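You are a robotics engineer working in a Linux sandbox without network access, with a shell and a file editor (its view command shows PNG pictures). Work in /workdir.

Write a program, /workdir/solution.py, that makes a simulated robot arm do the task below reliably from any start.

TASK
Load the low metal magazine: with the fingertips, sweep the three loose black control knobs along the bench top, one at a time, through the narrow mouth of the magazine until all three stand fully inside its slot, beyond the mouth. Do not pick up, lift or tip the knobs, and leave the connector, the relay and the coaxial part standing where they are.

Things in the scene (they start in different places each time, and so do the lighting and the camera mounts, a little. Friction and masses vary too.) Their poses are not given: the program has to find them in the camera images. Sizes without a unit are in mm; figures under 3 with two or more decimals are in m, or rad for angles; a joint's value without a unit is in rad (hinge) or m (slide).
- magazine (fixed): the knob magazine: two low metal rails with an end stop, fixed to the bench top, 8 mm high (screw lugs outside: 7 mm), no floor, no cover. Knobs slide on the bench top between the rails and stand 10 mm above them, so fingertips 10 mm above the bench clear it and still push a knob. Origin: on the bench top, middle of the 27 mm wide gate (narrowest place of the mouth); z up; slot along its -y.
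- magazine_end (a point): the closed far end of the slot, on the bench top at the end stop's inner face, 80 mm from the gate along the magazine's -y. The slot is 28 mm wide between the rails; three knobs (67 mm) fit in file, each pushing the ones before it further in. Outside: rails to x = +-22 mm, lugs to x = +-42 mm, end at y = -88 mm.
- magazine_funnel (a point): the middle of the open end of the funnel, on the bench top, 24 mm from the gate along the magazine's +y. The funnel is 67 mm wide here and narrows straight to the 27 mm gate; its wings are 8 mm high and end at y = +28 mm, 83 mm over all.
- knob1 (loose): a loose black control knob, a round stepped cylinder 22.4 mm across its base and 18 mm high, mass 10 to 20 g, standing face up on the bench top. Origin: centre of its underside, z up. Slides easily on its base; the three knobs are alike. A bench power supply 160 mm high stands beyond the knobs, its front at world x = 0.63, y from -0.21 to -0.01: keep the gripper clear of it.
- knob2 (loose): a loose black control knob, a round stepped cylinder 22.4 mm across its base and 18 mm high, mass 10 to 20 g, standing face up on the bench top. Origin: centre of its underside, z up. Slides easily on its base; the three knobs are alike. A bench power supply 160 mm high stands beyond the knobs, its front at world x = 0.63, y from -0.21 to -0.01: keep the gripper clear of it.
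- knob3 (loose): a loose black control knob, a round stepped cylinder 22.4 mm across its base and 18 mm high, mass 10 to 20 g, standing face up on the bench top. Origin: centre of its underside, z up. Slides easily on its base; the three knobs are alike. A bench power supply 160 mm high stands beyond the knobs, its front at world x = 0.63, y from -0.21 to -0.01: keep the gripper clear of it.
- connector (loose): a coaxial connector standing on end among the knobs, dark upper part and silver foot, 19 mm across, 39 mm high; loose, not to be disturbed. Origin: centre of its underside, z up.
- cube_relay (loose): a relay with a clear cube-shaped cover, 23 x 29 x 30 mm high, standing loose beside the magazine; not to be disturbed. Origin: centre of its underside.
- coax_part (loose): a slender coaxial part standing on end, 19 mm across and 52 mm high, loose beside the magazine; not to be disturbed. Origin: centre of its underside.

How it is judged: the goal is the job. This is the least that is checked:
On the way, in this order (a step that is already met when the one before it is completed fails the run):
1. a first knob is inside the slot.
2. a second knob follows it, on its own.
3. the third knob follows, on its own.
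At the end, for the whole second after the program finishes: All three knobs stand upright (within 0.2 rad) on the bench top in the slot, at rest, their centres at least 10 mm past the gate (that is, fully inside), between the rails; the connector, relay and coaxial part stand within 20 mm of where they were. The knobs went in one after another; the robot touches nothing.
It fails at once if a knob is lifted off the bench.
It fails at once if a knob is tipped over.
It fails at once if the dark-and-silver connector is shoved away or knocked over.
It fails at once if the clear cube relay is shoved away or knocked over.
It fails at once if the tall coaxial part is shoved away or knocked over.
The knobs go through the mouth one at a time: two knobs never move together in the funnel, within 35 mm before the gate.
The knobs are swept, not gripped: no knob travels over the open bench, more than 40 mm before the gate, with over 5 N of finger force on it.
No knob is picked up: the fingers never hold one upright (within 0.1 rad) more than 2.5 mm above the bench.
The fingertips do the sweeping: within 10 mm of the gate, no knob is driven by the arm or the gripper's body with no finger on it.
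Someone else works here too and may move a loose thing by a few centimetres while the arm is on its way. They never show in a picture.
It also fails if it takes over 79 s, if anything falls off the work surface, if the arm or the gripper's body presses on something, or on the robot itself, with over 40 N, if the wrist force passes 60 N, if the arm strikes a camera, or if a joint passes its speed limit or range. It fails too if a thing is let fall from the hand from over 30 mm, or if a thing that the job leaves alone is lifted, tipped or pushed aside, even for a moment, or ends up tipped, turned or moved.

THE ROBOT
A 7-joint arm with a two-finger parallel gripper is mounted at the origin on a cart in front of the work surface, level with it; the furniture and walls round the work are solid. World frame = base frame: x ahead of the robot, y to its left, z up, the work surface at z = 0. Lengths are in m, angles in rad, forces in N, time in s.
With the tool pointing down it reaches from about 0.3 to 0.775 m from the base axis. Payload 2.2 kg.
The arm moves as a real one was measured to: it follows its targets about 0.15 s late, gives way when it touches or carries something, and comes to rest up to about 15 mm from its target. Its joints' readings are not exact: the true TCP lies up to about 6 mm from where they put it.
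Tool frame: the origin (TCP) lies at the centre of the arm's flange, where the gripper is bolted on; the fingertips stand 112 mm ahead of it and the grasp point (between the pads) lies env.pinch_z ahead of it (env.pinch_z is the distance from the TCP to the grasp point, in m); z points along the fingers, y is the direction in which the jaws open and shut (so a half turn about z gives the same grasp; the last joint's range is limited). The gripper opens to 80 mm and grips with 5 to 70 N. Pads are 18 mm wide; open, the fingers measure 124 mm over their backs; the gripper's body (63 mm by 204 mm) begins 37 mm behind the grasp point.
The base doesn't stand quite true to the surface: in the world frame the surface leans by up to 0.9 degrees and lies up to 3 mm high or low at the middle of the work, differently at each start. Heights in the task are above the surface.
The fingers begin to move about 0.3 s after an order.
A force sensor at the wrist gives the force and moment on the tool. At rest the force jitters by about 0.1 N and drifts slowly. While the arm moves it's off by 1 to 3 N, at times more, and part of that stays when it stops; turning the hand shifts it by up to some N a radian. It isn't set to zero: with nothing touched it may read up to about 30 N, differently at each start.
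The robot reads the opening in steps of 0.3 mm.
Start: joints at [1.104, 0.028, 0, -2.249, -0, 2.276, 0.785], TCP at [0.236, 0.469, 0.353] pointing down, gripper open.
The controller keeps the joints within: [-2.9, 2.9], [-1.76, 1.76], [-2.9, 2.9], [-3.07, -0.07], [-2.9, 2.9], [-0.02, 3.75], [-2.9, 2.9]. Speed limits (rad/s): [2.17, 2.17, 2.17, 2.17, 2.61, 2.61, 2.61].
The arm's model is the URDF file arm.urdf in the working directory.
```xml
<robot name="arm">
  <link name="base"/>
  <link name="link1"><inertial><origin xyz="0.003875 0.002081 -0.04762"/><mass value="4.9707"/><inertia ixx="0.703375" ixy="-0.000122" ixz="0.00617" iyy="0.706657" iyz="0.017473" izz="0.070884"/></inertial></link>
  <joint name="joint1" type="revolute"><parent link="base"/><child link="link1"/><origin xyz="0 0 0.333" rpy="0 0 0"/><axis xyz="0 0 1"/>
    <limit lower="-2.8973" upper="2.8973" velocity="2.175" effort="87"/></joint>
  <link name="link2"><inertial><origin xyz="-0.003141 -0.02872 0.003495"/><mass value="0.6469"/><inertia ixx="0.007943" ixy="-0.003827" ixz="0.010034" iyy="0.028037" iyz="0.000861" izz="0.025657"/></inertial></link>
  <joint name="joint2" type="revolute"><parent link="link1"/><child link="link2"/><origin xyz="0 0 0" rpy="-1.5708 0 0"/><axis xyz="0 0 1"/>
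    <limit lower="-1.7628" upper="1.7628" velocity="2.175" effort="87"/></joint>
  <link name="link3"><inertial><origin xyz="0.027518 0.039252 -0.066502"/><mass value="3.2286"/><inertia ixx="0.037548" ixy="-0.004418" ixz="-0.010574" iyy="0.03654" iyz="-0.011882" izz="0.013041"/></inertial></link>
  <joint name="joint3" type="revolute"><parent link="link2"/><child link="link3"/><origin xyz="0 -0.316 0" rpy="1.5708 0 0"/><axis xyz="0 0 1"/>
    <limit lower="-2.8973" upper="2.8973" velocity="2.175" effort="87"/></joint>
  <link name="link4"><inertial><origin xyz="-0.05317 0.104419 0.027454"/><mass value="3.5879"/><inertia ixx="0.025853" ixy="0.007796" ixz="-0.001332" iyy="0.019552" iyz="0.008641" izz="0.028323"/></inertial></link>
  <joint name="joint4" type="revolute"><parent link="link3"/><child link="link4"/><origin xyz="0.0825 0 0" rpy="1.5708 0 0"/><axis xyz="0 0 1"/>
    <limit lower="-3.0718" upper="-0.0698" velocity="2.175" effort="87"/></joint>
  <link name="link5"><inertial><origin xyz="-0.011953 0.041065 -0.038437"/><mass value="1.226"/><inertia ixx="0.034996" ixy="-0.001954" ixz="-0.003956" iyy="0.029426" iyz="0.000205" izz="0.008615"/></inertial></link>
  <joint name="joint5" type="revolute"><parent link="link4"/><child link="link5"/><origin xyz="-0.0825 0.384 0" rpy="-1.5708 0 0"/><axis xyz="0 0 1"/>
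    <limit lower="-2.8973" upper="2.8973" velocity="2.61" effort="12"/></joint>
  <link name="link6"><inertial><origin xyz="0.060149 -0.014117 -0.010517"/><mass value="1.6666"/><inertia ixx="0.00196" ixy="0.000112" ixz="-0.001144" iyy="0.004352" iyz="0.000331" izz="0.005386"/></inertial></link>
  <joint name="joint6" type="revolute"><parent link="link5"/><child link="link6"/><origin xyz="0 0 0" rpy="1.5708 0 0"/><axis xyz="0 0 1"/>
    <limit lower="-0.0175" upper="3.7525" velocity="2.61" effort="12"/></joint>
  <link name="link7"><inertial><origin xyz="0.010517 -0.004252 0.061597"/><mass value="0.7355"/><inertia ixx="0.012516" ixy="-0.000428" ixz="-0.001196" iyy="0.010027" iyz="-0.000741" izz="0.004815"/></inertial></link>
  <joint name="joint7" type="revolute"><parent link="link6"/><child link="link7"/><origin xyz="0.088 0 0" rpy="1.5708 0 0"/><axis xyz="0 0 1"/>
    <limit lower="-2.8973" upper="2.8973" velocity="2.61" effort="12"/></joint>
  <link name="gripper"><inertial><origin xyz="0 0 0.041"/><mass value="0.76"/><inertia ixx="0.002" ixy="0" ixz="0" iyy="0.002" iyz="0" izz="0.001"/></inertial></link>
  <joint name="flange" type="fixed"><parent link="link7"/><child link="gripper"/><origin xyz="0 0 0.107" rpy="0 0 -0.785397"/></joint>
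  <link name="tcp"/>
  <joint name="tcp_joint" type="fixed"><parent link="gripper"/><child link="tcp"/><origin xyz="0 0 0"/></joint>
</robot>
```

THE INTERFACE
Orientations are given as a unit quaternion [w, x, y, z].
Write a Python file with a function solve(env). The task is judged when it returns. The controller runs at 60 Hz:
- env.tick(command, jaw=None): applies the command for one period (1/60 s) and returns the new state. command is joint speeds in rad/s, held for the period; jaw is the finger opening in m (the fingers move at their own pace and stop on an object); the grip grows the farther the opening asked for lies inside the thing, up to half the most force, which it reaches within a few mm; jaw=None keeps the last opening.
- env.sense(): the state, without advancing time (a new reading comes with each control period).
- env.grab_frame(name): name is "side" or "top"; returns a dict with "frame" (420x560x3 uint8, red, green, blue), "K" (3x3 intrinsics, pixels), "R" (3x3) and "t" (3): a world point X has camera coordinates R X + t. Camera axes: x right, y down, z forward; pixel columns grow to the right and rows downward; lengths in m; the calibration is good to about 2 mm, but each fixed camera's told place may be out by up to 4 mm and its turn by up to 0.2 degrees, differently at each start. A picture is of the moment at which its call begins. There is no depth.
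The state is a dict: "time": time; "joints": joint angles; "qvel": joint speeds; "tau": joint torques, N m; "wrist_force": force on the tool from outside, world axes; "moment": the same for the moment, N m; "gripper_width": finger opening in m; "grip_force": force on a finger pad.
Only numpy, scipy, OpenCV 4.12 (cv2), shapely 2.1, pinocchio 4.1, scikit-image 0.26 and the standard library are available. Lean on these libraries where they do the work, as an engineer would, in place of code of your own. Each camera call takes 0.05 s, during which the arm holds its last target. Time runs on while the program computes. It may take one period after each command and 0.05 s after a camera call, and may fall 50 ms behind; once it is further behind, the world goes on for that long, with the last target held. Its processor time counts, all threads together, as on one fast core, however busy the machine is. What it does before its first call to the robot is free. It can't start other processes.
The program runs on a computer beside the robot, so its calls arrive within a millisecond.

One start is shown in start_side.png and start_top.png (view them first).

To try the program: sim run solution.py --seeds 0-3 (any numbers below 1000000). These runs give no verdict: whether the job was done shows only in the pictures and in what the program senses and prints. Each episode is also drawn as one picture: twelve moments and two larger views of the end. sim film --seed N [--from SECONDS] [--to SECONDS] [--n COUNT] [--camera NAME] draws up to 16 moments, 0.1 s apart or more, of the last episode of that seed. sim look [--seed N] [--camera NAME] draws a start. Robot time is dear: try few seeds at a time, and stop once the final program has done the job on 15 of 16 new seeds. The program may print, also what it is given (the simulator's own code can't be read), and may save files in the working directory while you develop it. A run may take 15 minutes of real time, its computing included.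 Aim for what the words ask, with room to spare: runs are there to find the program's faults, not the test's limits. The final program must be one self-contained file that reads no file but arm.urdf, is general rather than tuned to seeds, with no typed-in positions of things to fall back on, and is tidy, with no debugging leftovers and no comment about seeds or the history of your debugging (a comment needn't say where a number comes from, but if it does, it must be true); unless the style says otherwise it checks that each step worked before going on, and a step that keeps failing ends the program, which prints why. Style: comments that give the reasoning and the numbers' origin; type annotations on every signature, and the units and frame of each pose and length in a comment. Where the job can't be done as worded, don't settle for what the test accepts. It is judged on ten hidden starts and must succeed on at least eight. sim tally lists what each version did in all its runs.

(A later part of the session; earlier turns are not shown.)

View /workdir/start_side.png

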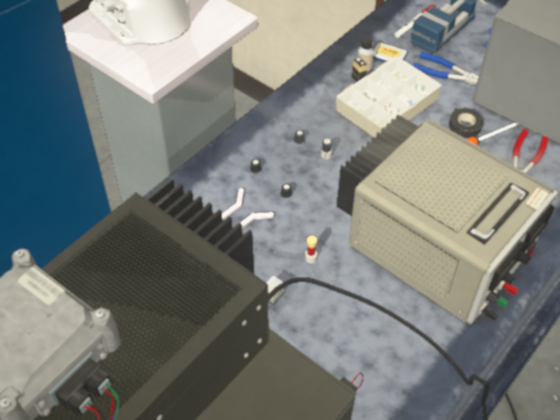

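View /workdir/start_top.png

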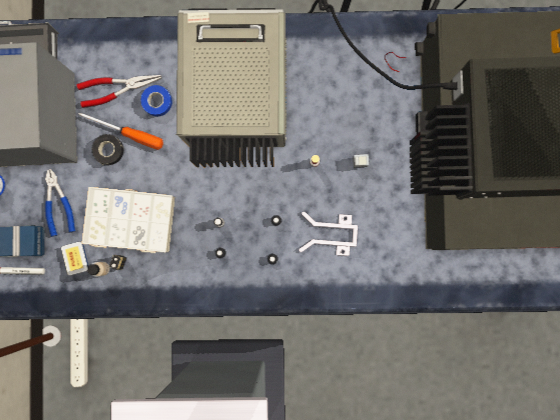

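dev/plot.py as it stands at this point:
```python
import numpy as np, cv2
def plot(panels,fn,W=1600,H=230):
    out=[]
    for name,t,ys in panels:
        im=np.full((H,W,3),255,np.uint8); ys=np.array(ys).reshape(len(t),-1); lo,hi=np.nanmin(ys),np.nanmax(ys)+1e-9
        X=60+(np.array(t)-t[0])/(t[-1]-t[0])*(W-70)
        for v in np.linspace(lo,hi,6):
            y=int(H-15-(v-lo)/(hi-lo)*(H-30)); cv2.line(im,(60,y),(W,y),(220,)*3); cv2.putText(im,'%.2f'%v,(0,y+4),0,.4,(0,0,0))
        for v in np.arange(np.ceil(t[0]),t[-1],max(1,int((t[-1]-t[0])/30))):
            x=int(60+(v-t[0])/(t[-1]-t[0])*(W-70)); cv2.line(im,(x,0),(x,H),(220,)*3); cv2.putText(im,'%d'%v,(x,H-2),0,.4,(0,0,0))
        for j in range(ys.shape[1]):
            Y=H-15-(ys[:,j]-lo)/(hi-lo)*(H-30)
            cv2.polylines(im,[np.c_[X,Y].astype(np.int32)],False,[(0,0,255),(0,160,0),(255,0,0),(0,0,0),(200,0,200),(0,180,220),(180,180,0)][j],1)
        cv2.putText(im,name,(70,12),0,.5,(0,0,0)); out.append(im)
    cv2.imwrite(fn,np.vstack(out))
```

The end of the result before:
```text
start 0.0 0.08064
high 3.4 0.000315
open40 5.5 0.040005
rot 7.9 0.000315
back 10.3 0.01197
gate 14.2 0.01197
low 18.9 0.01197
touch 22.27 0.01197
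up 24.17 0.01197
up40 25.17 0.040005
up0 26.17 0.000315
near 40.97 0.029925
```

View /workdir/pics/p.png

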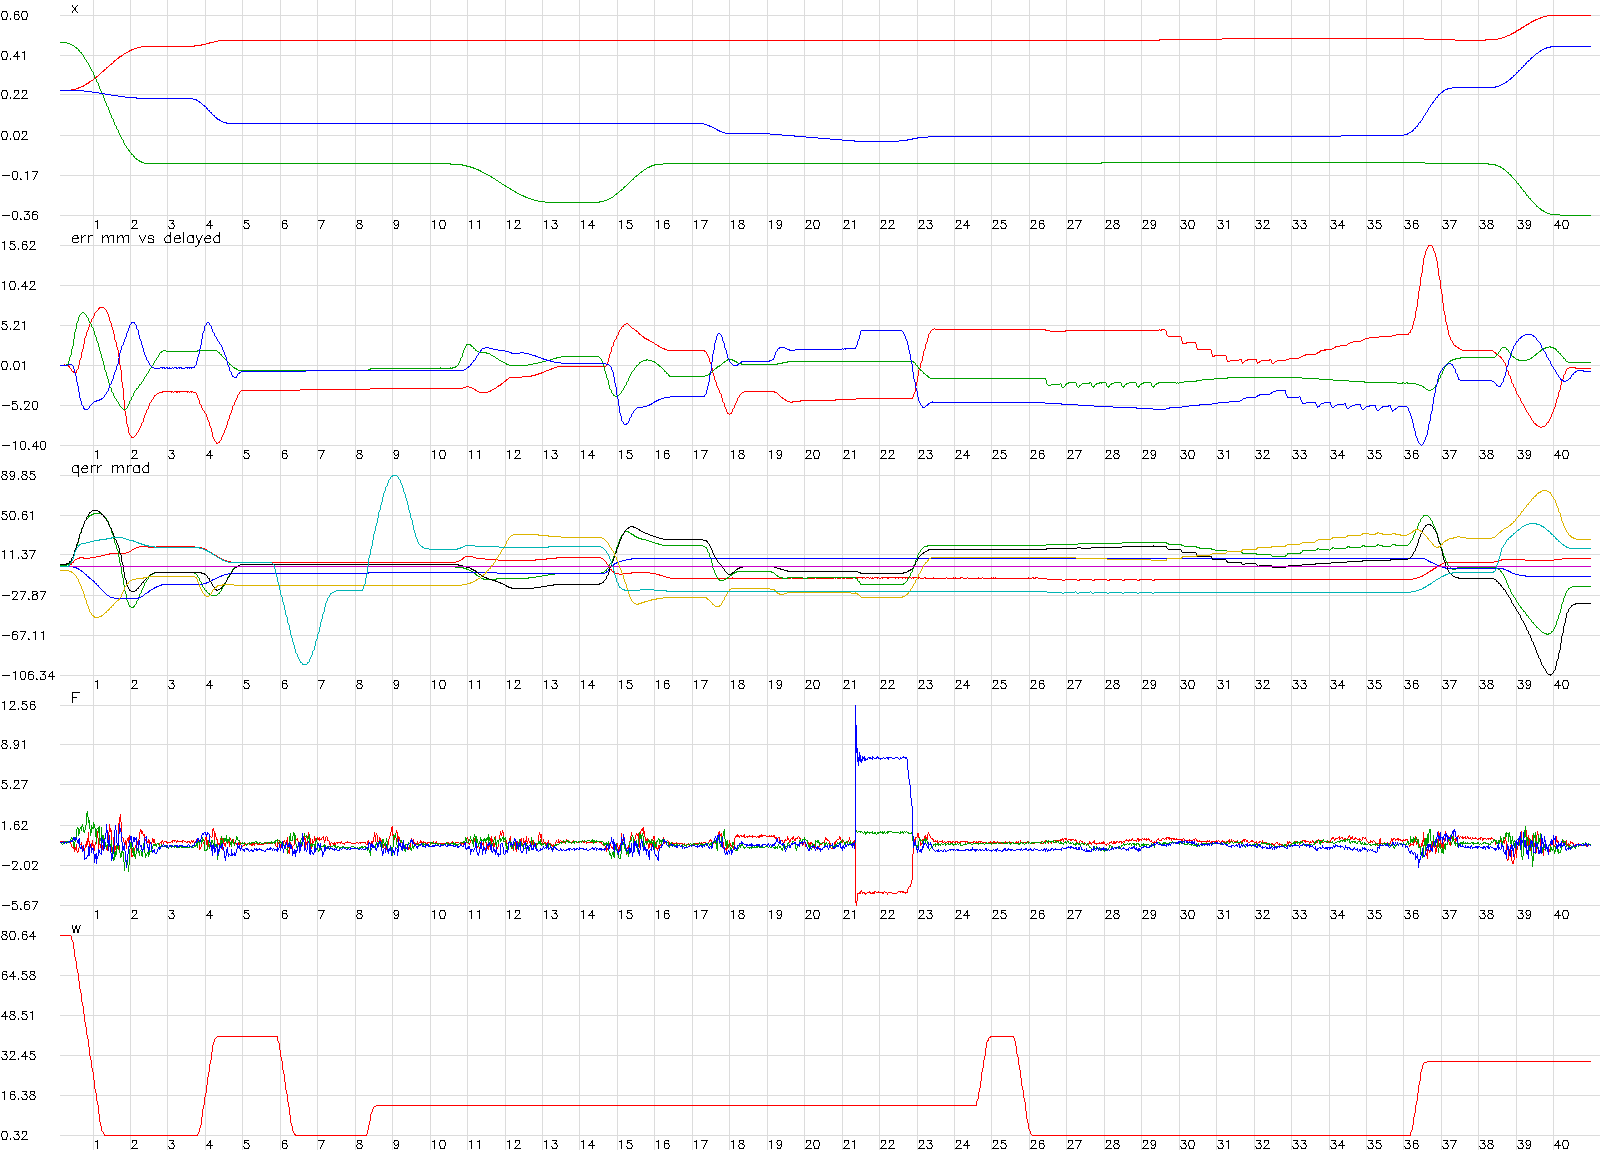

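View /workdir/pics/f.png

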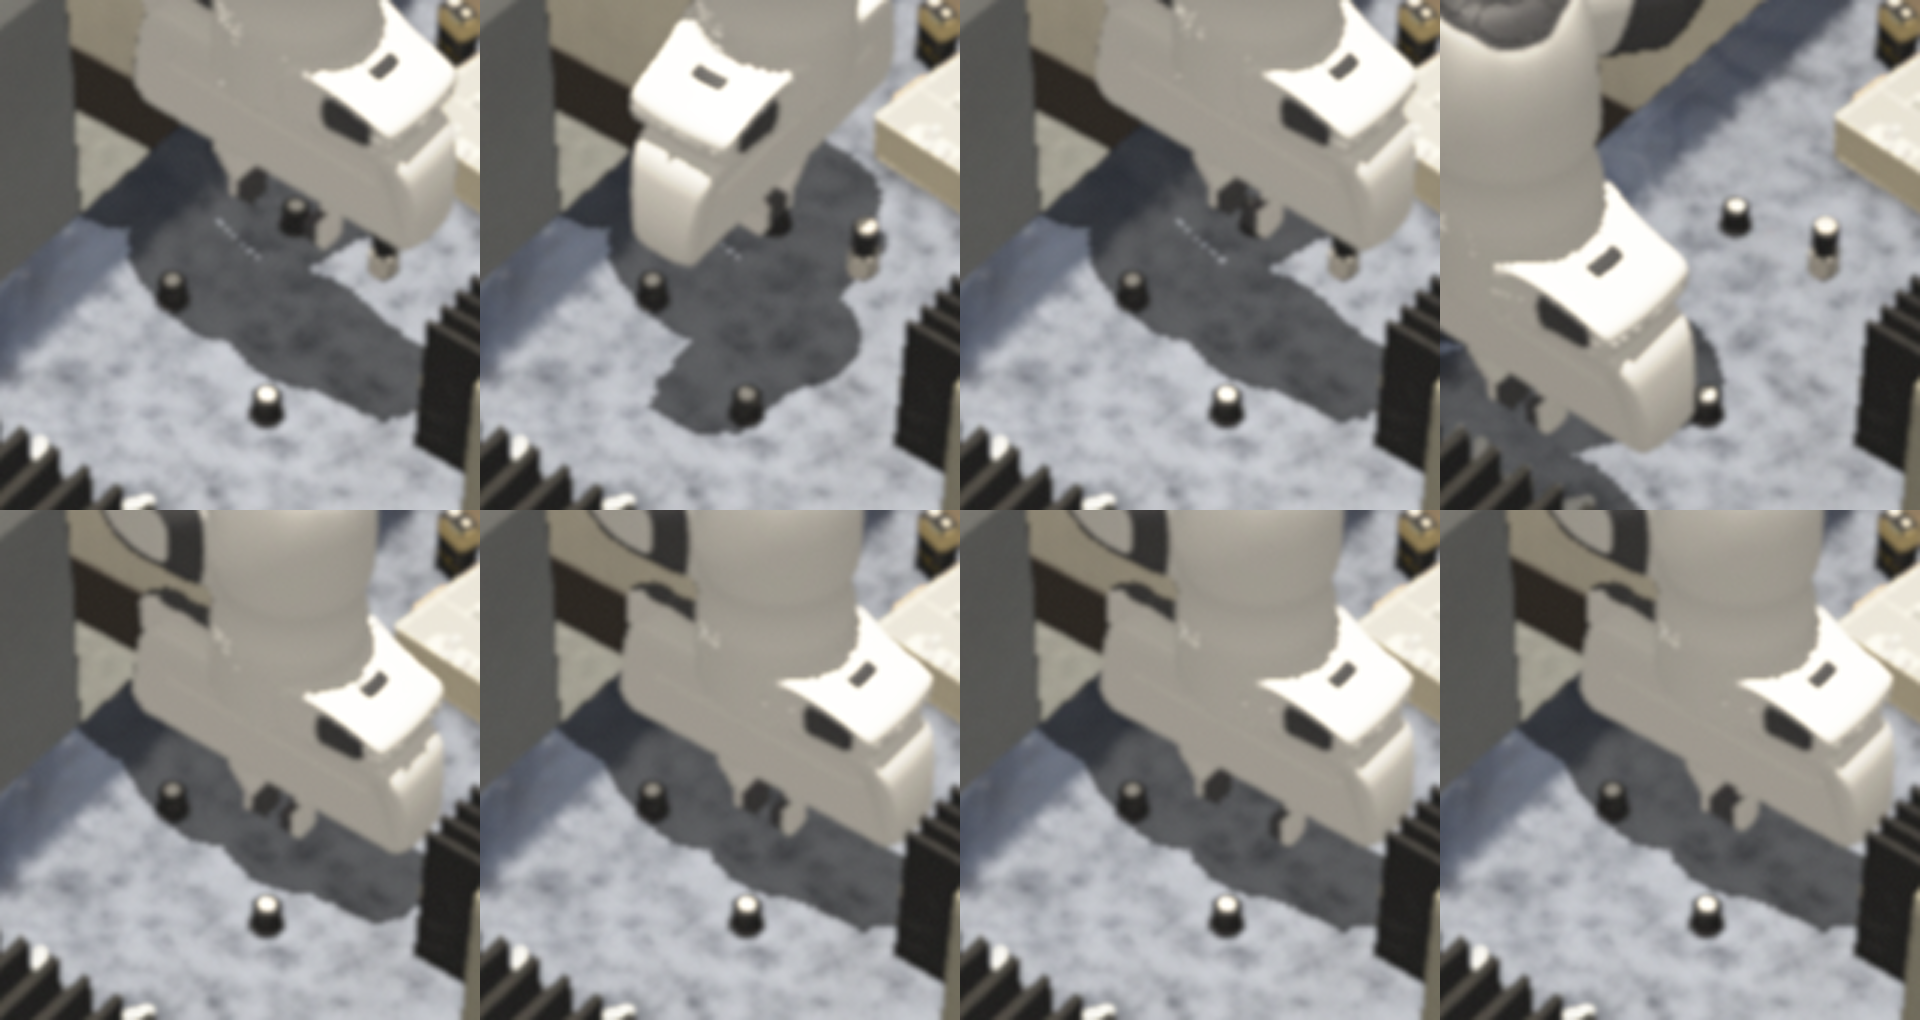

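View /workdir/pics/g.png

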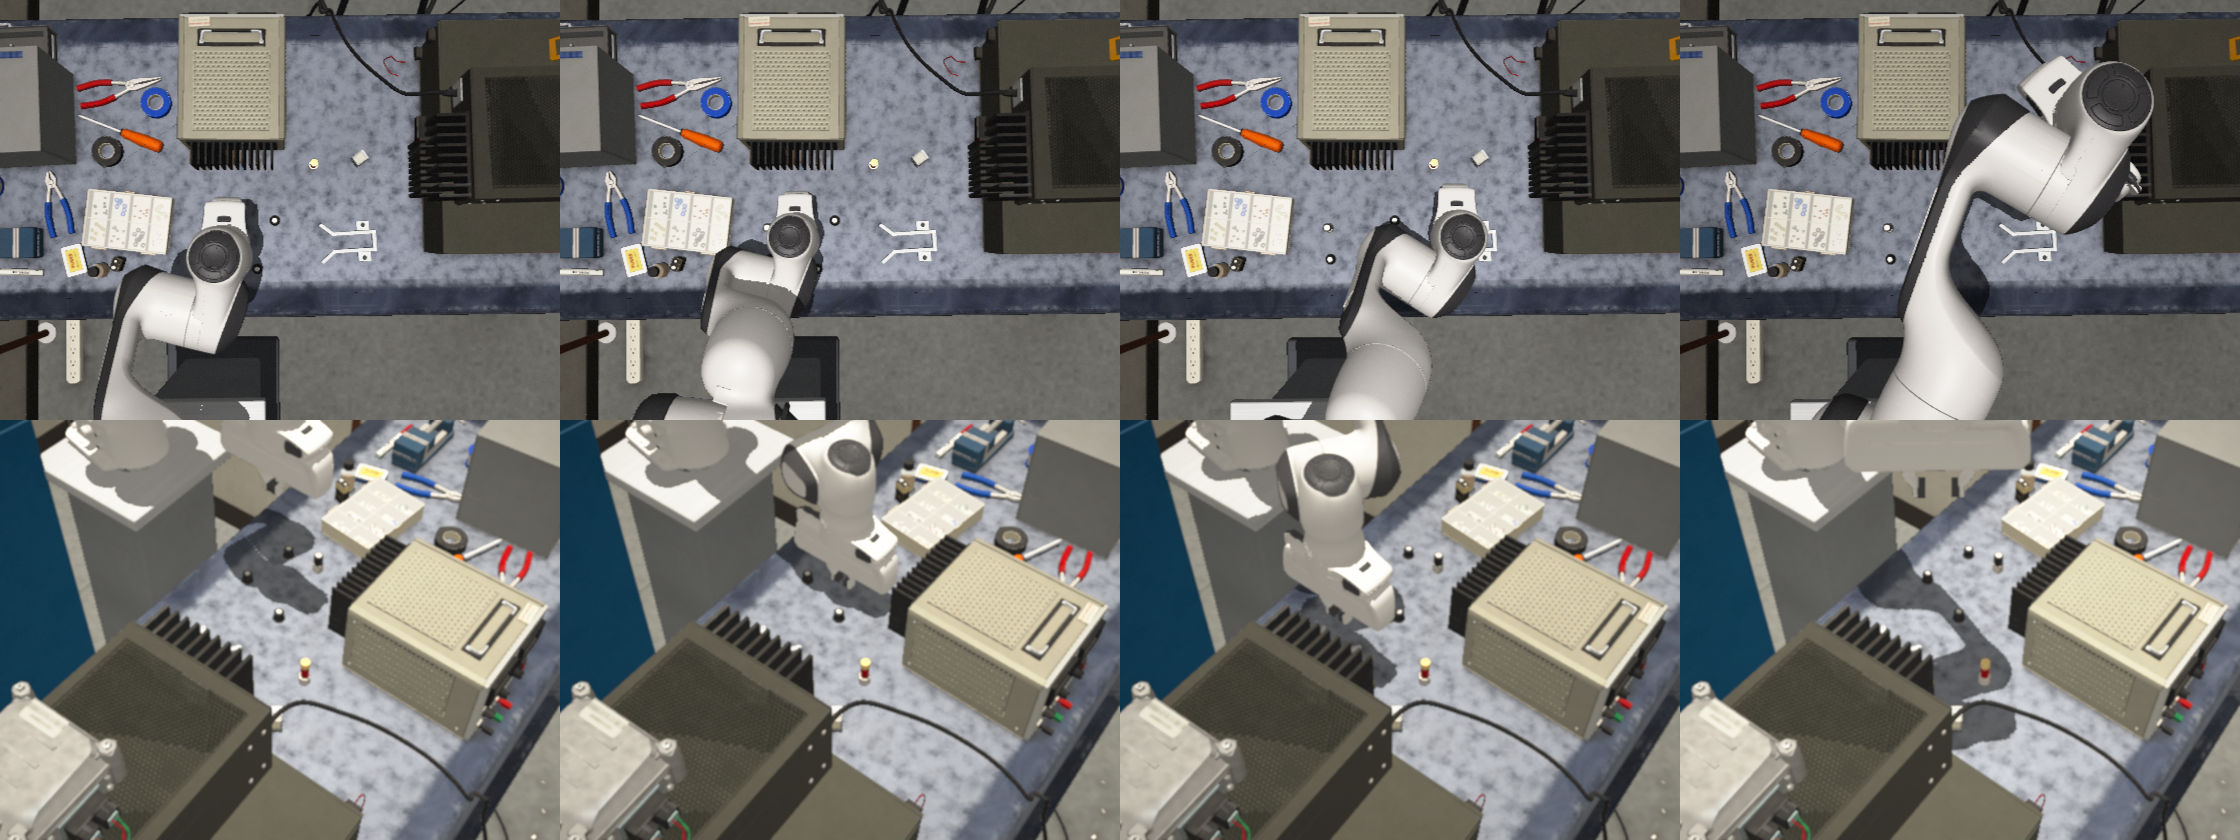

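```bash
cd /workdir; cat > dev/a2.py <<'E'
import pickle,sys; sys.path.insert(0,'dev')
from plot import *
import pinocchio as pin
np.set_printoptions(precision=3,suppress=True,linewidth=150)
log,fr=pickle.load(open('data/exp1.pkl','rb'))
g=lambda k:np.array([l[k] for l in log]); t=g('time')
m=pin.buildModelFromUrdf('arm.urdf'); d=m.createData(); fid=m.getFrameId('tcp')
q,v,qt,tau=g('joints'),g('qvel'),g('qt'),g('tau')
print('noise',q[(t>9.9)&(t<10.3)].std(0)*1e3, g('p')[(t>23.7)&(t<24.1)].std(0)*1e3)
G=np.array([pin.computeGeneralizedGravity(m,d,x).copy() for x in q])
Js=np.array([pin.computeFrameJacobian(m,d,x,fid,pin.LOCAL_WORLD_ALIGNED).copy() for x in q])
Ms=np.array([pin.crba(m,d,x).copy() for x in q])
a=np.gradient(v,t,axis=0)
ok=(t<21)|(t>23.2)
Kq=np.diag([40,30,50,25,35,25,10.]);Kx=np.diag([750,750,750,15,15,15.]);Dq=np.diag([4,6,5,5,3,2,1.]);Dx=np.diag([37,37,37,2,2,2.])
for dl in range(0,6):
    e=np.roll(qt,dl,0)-q
    # regress: Kq(7) Kx(2) Dq(7) Dx(2) fr(7) bias(7) = M a
    rows=[];b=[]
    for i in np.where(ok)[0][6:]:
        J=Js[i];A=np.c_[np.diag(e[i]),J[:3].T@J[:3]@e[i],J[3:].T@J[3:]@e[i],-np.diag(v[i]),-J[:3].T@J[:3]@v[i],-J[3:].T@J[3:]@v[i],-np.diag(np.sign(v[i])),np.eye(7),-np.diag(a[i])]
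        mv=abs(v[i])>.015
        M=np.triu(Ms[i]);M=M+np.triu(M,1).T
        rows.append(A[mv]);b.append((M@a[i])[mv])
    A=np.vstack(rows);b=np.concatenate(b)
    b=b-750*A[:,7];A=np.delete(A,7,1)
    x=np.linalg.lstsq(A,b,rcond=None)[0]
    print(dl,(A@x-b).std(),'\n Kq',x[:7],'Kr',x[7],'\n Dq',x[8:15],x[15:17],'\n fr',x[17:24],'\n b',x[24:31],'\n arm',x[31:])
s=(t>20.9)&(t<21.6); print(np.c_[t[s],g('p')[s]*1e3,g('wrist_force')[s]])
plot([('tau-g',t,np.clip(tau-G,-4,4)),('v',t,np.clip(v,-.1,.1))],'pics/p.png',H=400)
ims=[]
for k in range(12):
    D=pickle.load(open(f'data/g{k}.pkl','rb'))
    if k in(0,4,6,11):
      ims.append(np.hstack([cv2.resize(D['top'][0]['frame'][200:280,200:390],None,fx=6,fy=6,interpolation=cv2.INTER_CUBIC),cv2.resize(D['side'][0]['frame'][125:205,230:350],None,fx=6,fy=6,interpolation=cv2.INTER_CUBIC)]))
cv2.imwrite('pics/f.png',np.vstack(ims)[...,::-1])
cv2.imwrite('pics/g.png',cv2.resize(fr[-1][3]['frame'][20:100,260:370],None,fx=10,fy=10,interpolation=cv2.INTER_CUBIC)[...,::-1])
E
python3 dev/a2.py
```

View /workdir/pics/f.png

View /workdir/pics/g.png

```text
noise [0.004 0.003 0.009 0.004 0.004 0.005 0.185] [0.003 0.004 0.002]
0 0.2811229941522439 
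 Kq [-6.122 -5.424 28.229 15.085  0.    25.93  25.523] Kr 17.696957415101224 
 Dq [-0.384  0.448 35.873  4.744 -0.     3.878  3.86 ] [92.272  4.104] 
 fr [0.442 0.94  0.272 0.717 0.    0.951 0.943] 
 b [-0.016  0.816 -0.03  -0.226  0.    -0.135 -0.1  ] 
 arm [0.799 0.459 1.766 0.611 0.    0.159 0.489]
1 0.21418094400238027 
 Kq [ 8.258  3.17  30.374 18.309 -0.    26.169 20.921] Kr 17.881839057822877 
 Dq [ 1.858  2.383 23.588  5.23   0.     3.473  2.898] [78.698  3.653] 
 fr [0.571 1.014 0.447 0.772 0.    0.958 0.822] 
 b [-0.032  0.82  -0.065 -0.164  0.    -0.12  -0.088] 
 arm [0.632 0.462 1.267 0.483 0.    0.145 0.335]
2 0.1612566346522522 
 Kq [20.456 10.741 31.818 21.131  0.    26.396 15.693] Kr 17.959820504600465 
 Dq [ 3.329  3.892 12.985  5.509 -0.     3.065  1.992] [65.297  3.163] 
 fr [ 0.68   1.068  0.594  0.823 -0.     0.963  0.694] 
 b [-0.05   0.821 -0.094 -0.106  0.    -0.107 -0.074] 
 arm [0.434 0.414 0.83  0.351 0.    0.129 0.207]
3 0.12644980721835045 
 Kq [30.372 16.739 32.325 23.512  0.    26.553 10.657] Kr 17.948018570965537 
 Dq [4.116 4.921 3.932 5.585 0.    2.649 1.259] [52.166  2.668] 
 fr [ 0.768  1.098  0.713  0.871 -0.     0.965  0.575] 
 b [-0.067  0.816 -0.115 -0.054  0.    -0.095 -0.06 ] 
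 arm [0.227 0.321 0.452 0.217 0.    0.111 0.111]
4 0.11389114213213544 
 Kq [38.089 20.881 31.805 25.44   0.    26.596  6.261] Kr 17.883733302212747 
 Dq [ 4.333  5.49  -3.627  5.473 -0.     2.227  0.733] [39.342  2.194] 
 fr [0.833 1.102 0.804 0.913 0.    0.963 0.474] 
 b [-0.081  0.804 -0.129 -0.009  0.    -0.084 -0.047] 
 arm [0.029 0.196 0.13  0.087 0.    0.094 0.044]
5 0.12077074661191478 
 Kq [43.811 23.104 30.274 26.919 -0.    26.505  2.692] Kr 17.793741323127495 
 Dq [ 4.108  5.669 -9.708  5.197  0.     1.802  0.399] [26.824  1.75 ] 
 fr [ 0.876  1.081  0.869  0.949 -0.     0.957  0.393] 
 b [-0.092  0.784 -0.134  0.031  0.    -0.075 -0.036] 
 arm [-0.144  0.054 -0.139 -0.035  0.     0.076  0.001]
[[  20.917  475.466 -114.54     5.582    7.433   -0.016    0.511]
 [  20.933  475.466 -114.543    5.331    7.636   -0.08     0.572]
 [  20.95   475.473 -114.543    5.085    7.579   -0.069    0.573]
 [  20.967  475.477 -114.539    4.837    7.433    0.093    0.17 ]
 [  20.983  475.478 -114.528    4.586    7.292   -0.06     0.148]
 [  21.     475.488 -114.531    4.341    7.274    0.118    0.285]
 [  21.017  475.487 -114.535    4.093    7.109    0.285   -0.101]
 [  21.033  475.485 -114.535    3.839    7.321    0.012    0.368]
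 [  21.05   475.486 -114.536    3.591    7.077   -0.033    0.237]
 [  21.067  475.491 -114.535    3.342    7.113   -0.214    0.081]
 [  21.083  475.489 -114.535    3.087    6.821   -0.21     0.365]
 [  21.1    475.496 -114.53     2.843    6.899   -0.161    0.491]
 [  21.117  475.495 -114.535    2.592    7.062    0.025    0.297]
 [  21.133  475.502 -114.529    2.344    7.236    0.02     0.442]
 [  21.15   475.504 -114.529    2.095    7.033   -0.141    0.453]
 [  21.167  475.503 -114.532    1.844    7.213   -0.285    0.516]
 [  21.183  475.512 -114.529    1.599    7.367    0.007    0.469]
 [  21.2    475.517 -114.532    1.35     7.532   -0.012    0.474]
 [  21.217  475.515 -114.532    1.099    7.122    0.027    0.496]
 [  21.233  475.515 -114.53     0.847    7.135    0.002    0.478]
 [  21.25   475.519 -114.534    0.601    7.028   -0.256    0.485]
 [  21.267  475.521 -114.523    0.351    7.022   -0.054    0.203]
 [  21.283  475.523 -114.526    0.101    6.86    -0.187    0.605]
 [  21.3    475.527 -114.524   -0.149    7.177   -0.304    0.618]
 [  21.317  475.53  -114.518   -0.399    7.254   -0.028    0.409]
 [  21.333  475.532 -114.52    -0.647    7.167   -0.057    0.118]
 [  21.35   475.531 -114.518   -0.898    6.933   -0.047    1.26 ]
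 [  21.367  475.58  -114.526   -1.065    1.816    1.203   13.193]
 [  21.383  475.603 -114.537   -1.046    1.41     1.007    9.661]
 [  21.4    475.631 -114.542   -1.007    2.181    0.836    8.082]
 [  21.417  475.625 -114.541   -1.013    2.43     0.838    9.217]
 [  21.433  475.626 -114.541   -1.01     2.426    0.935    7.683]
 [  21.45   475.623 -114.545   -1.015    2.444    0.967    8.851]
 [  21.467  475.629 -114.547   -1.009    2.462    0.958    8.198]
 [  21.483  475.63  -114.543   -1.008    2.604    0.924    8.021]
 [  21.5    475.627 -114.543   -1.01     2.476    0.888    8.595]
 [  21.517  475.628 -114.542   -1.012    2.687    1.       7.95 ]
 [  21.533  475.629 -114.542   -1.01     2.49     0.877    8.489]
 [  21.55   475.627 -114.542   -1.011    2.436    0.869    8.137]
 [  21.567  475.631 -114.544   -1.009    2.557    0.831    8.369]
 [  21.583  475.626 -114.537   -1.012    2.594    0.861    8.469]]
```

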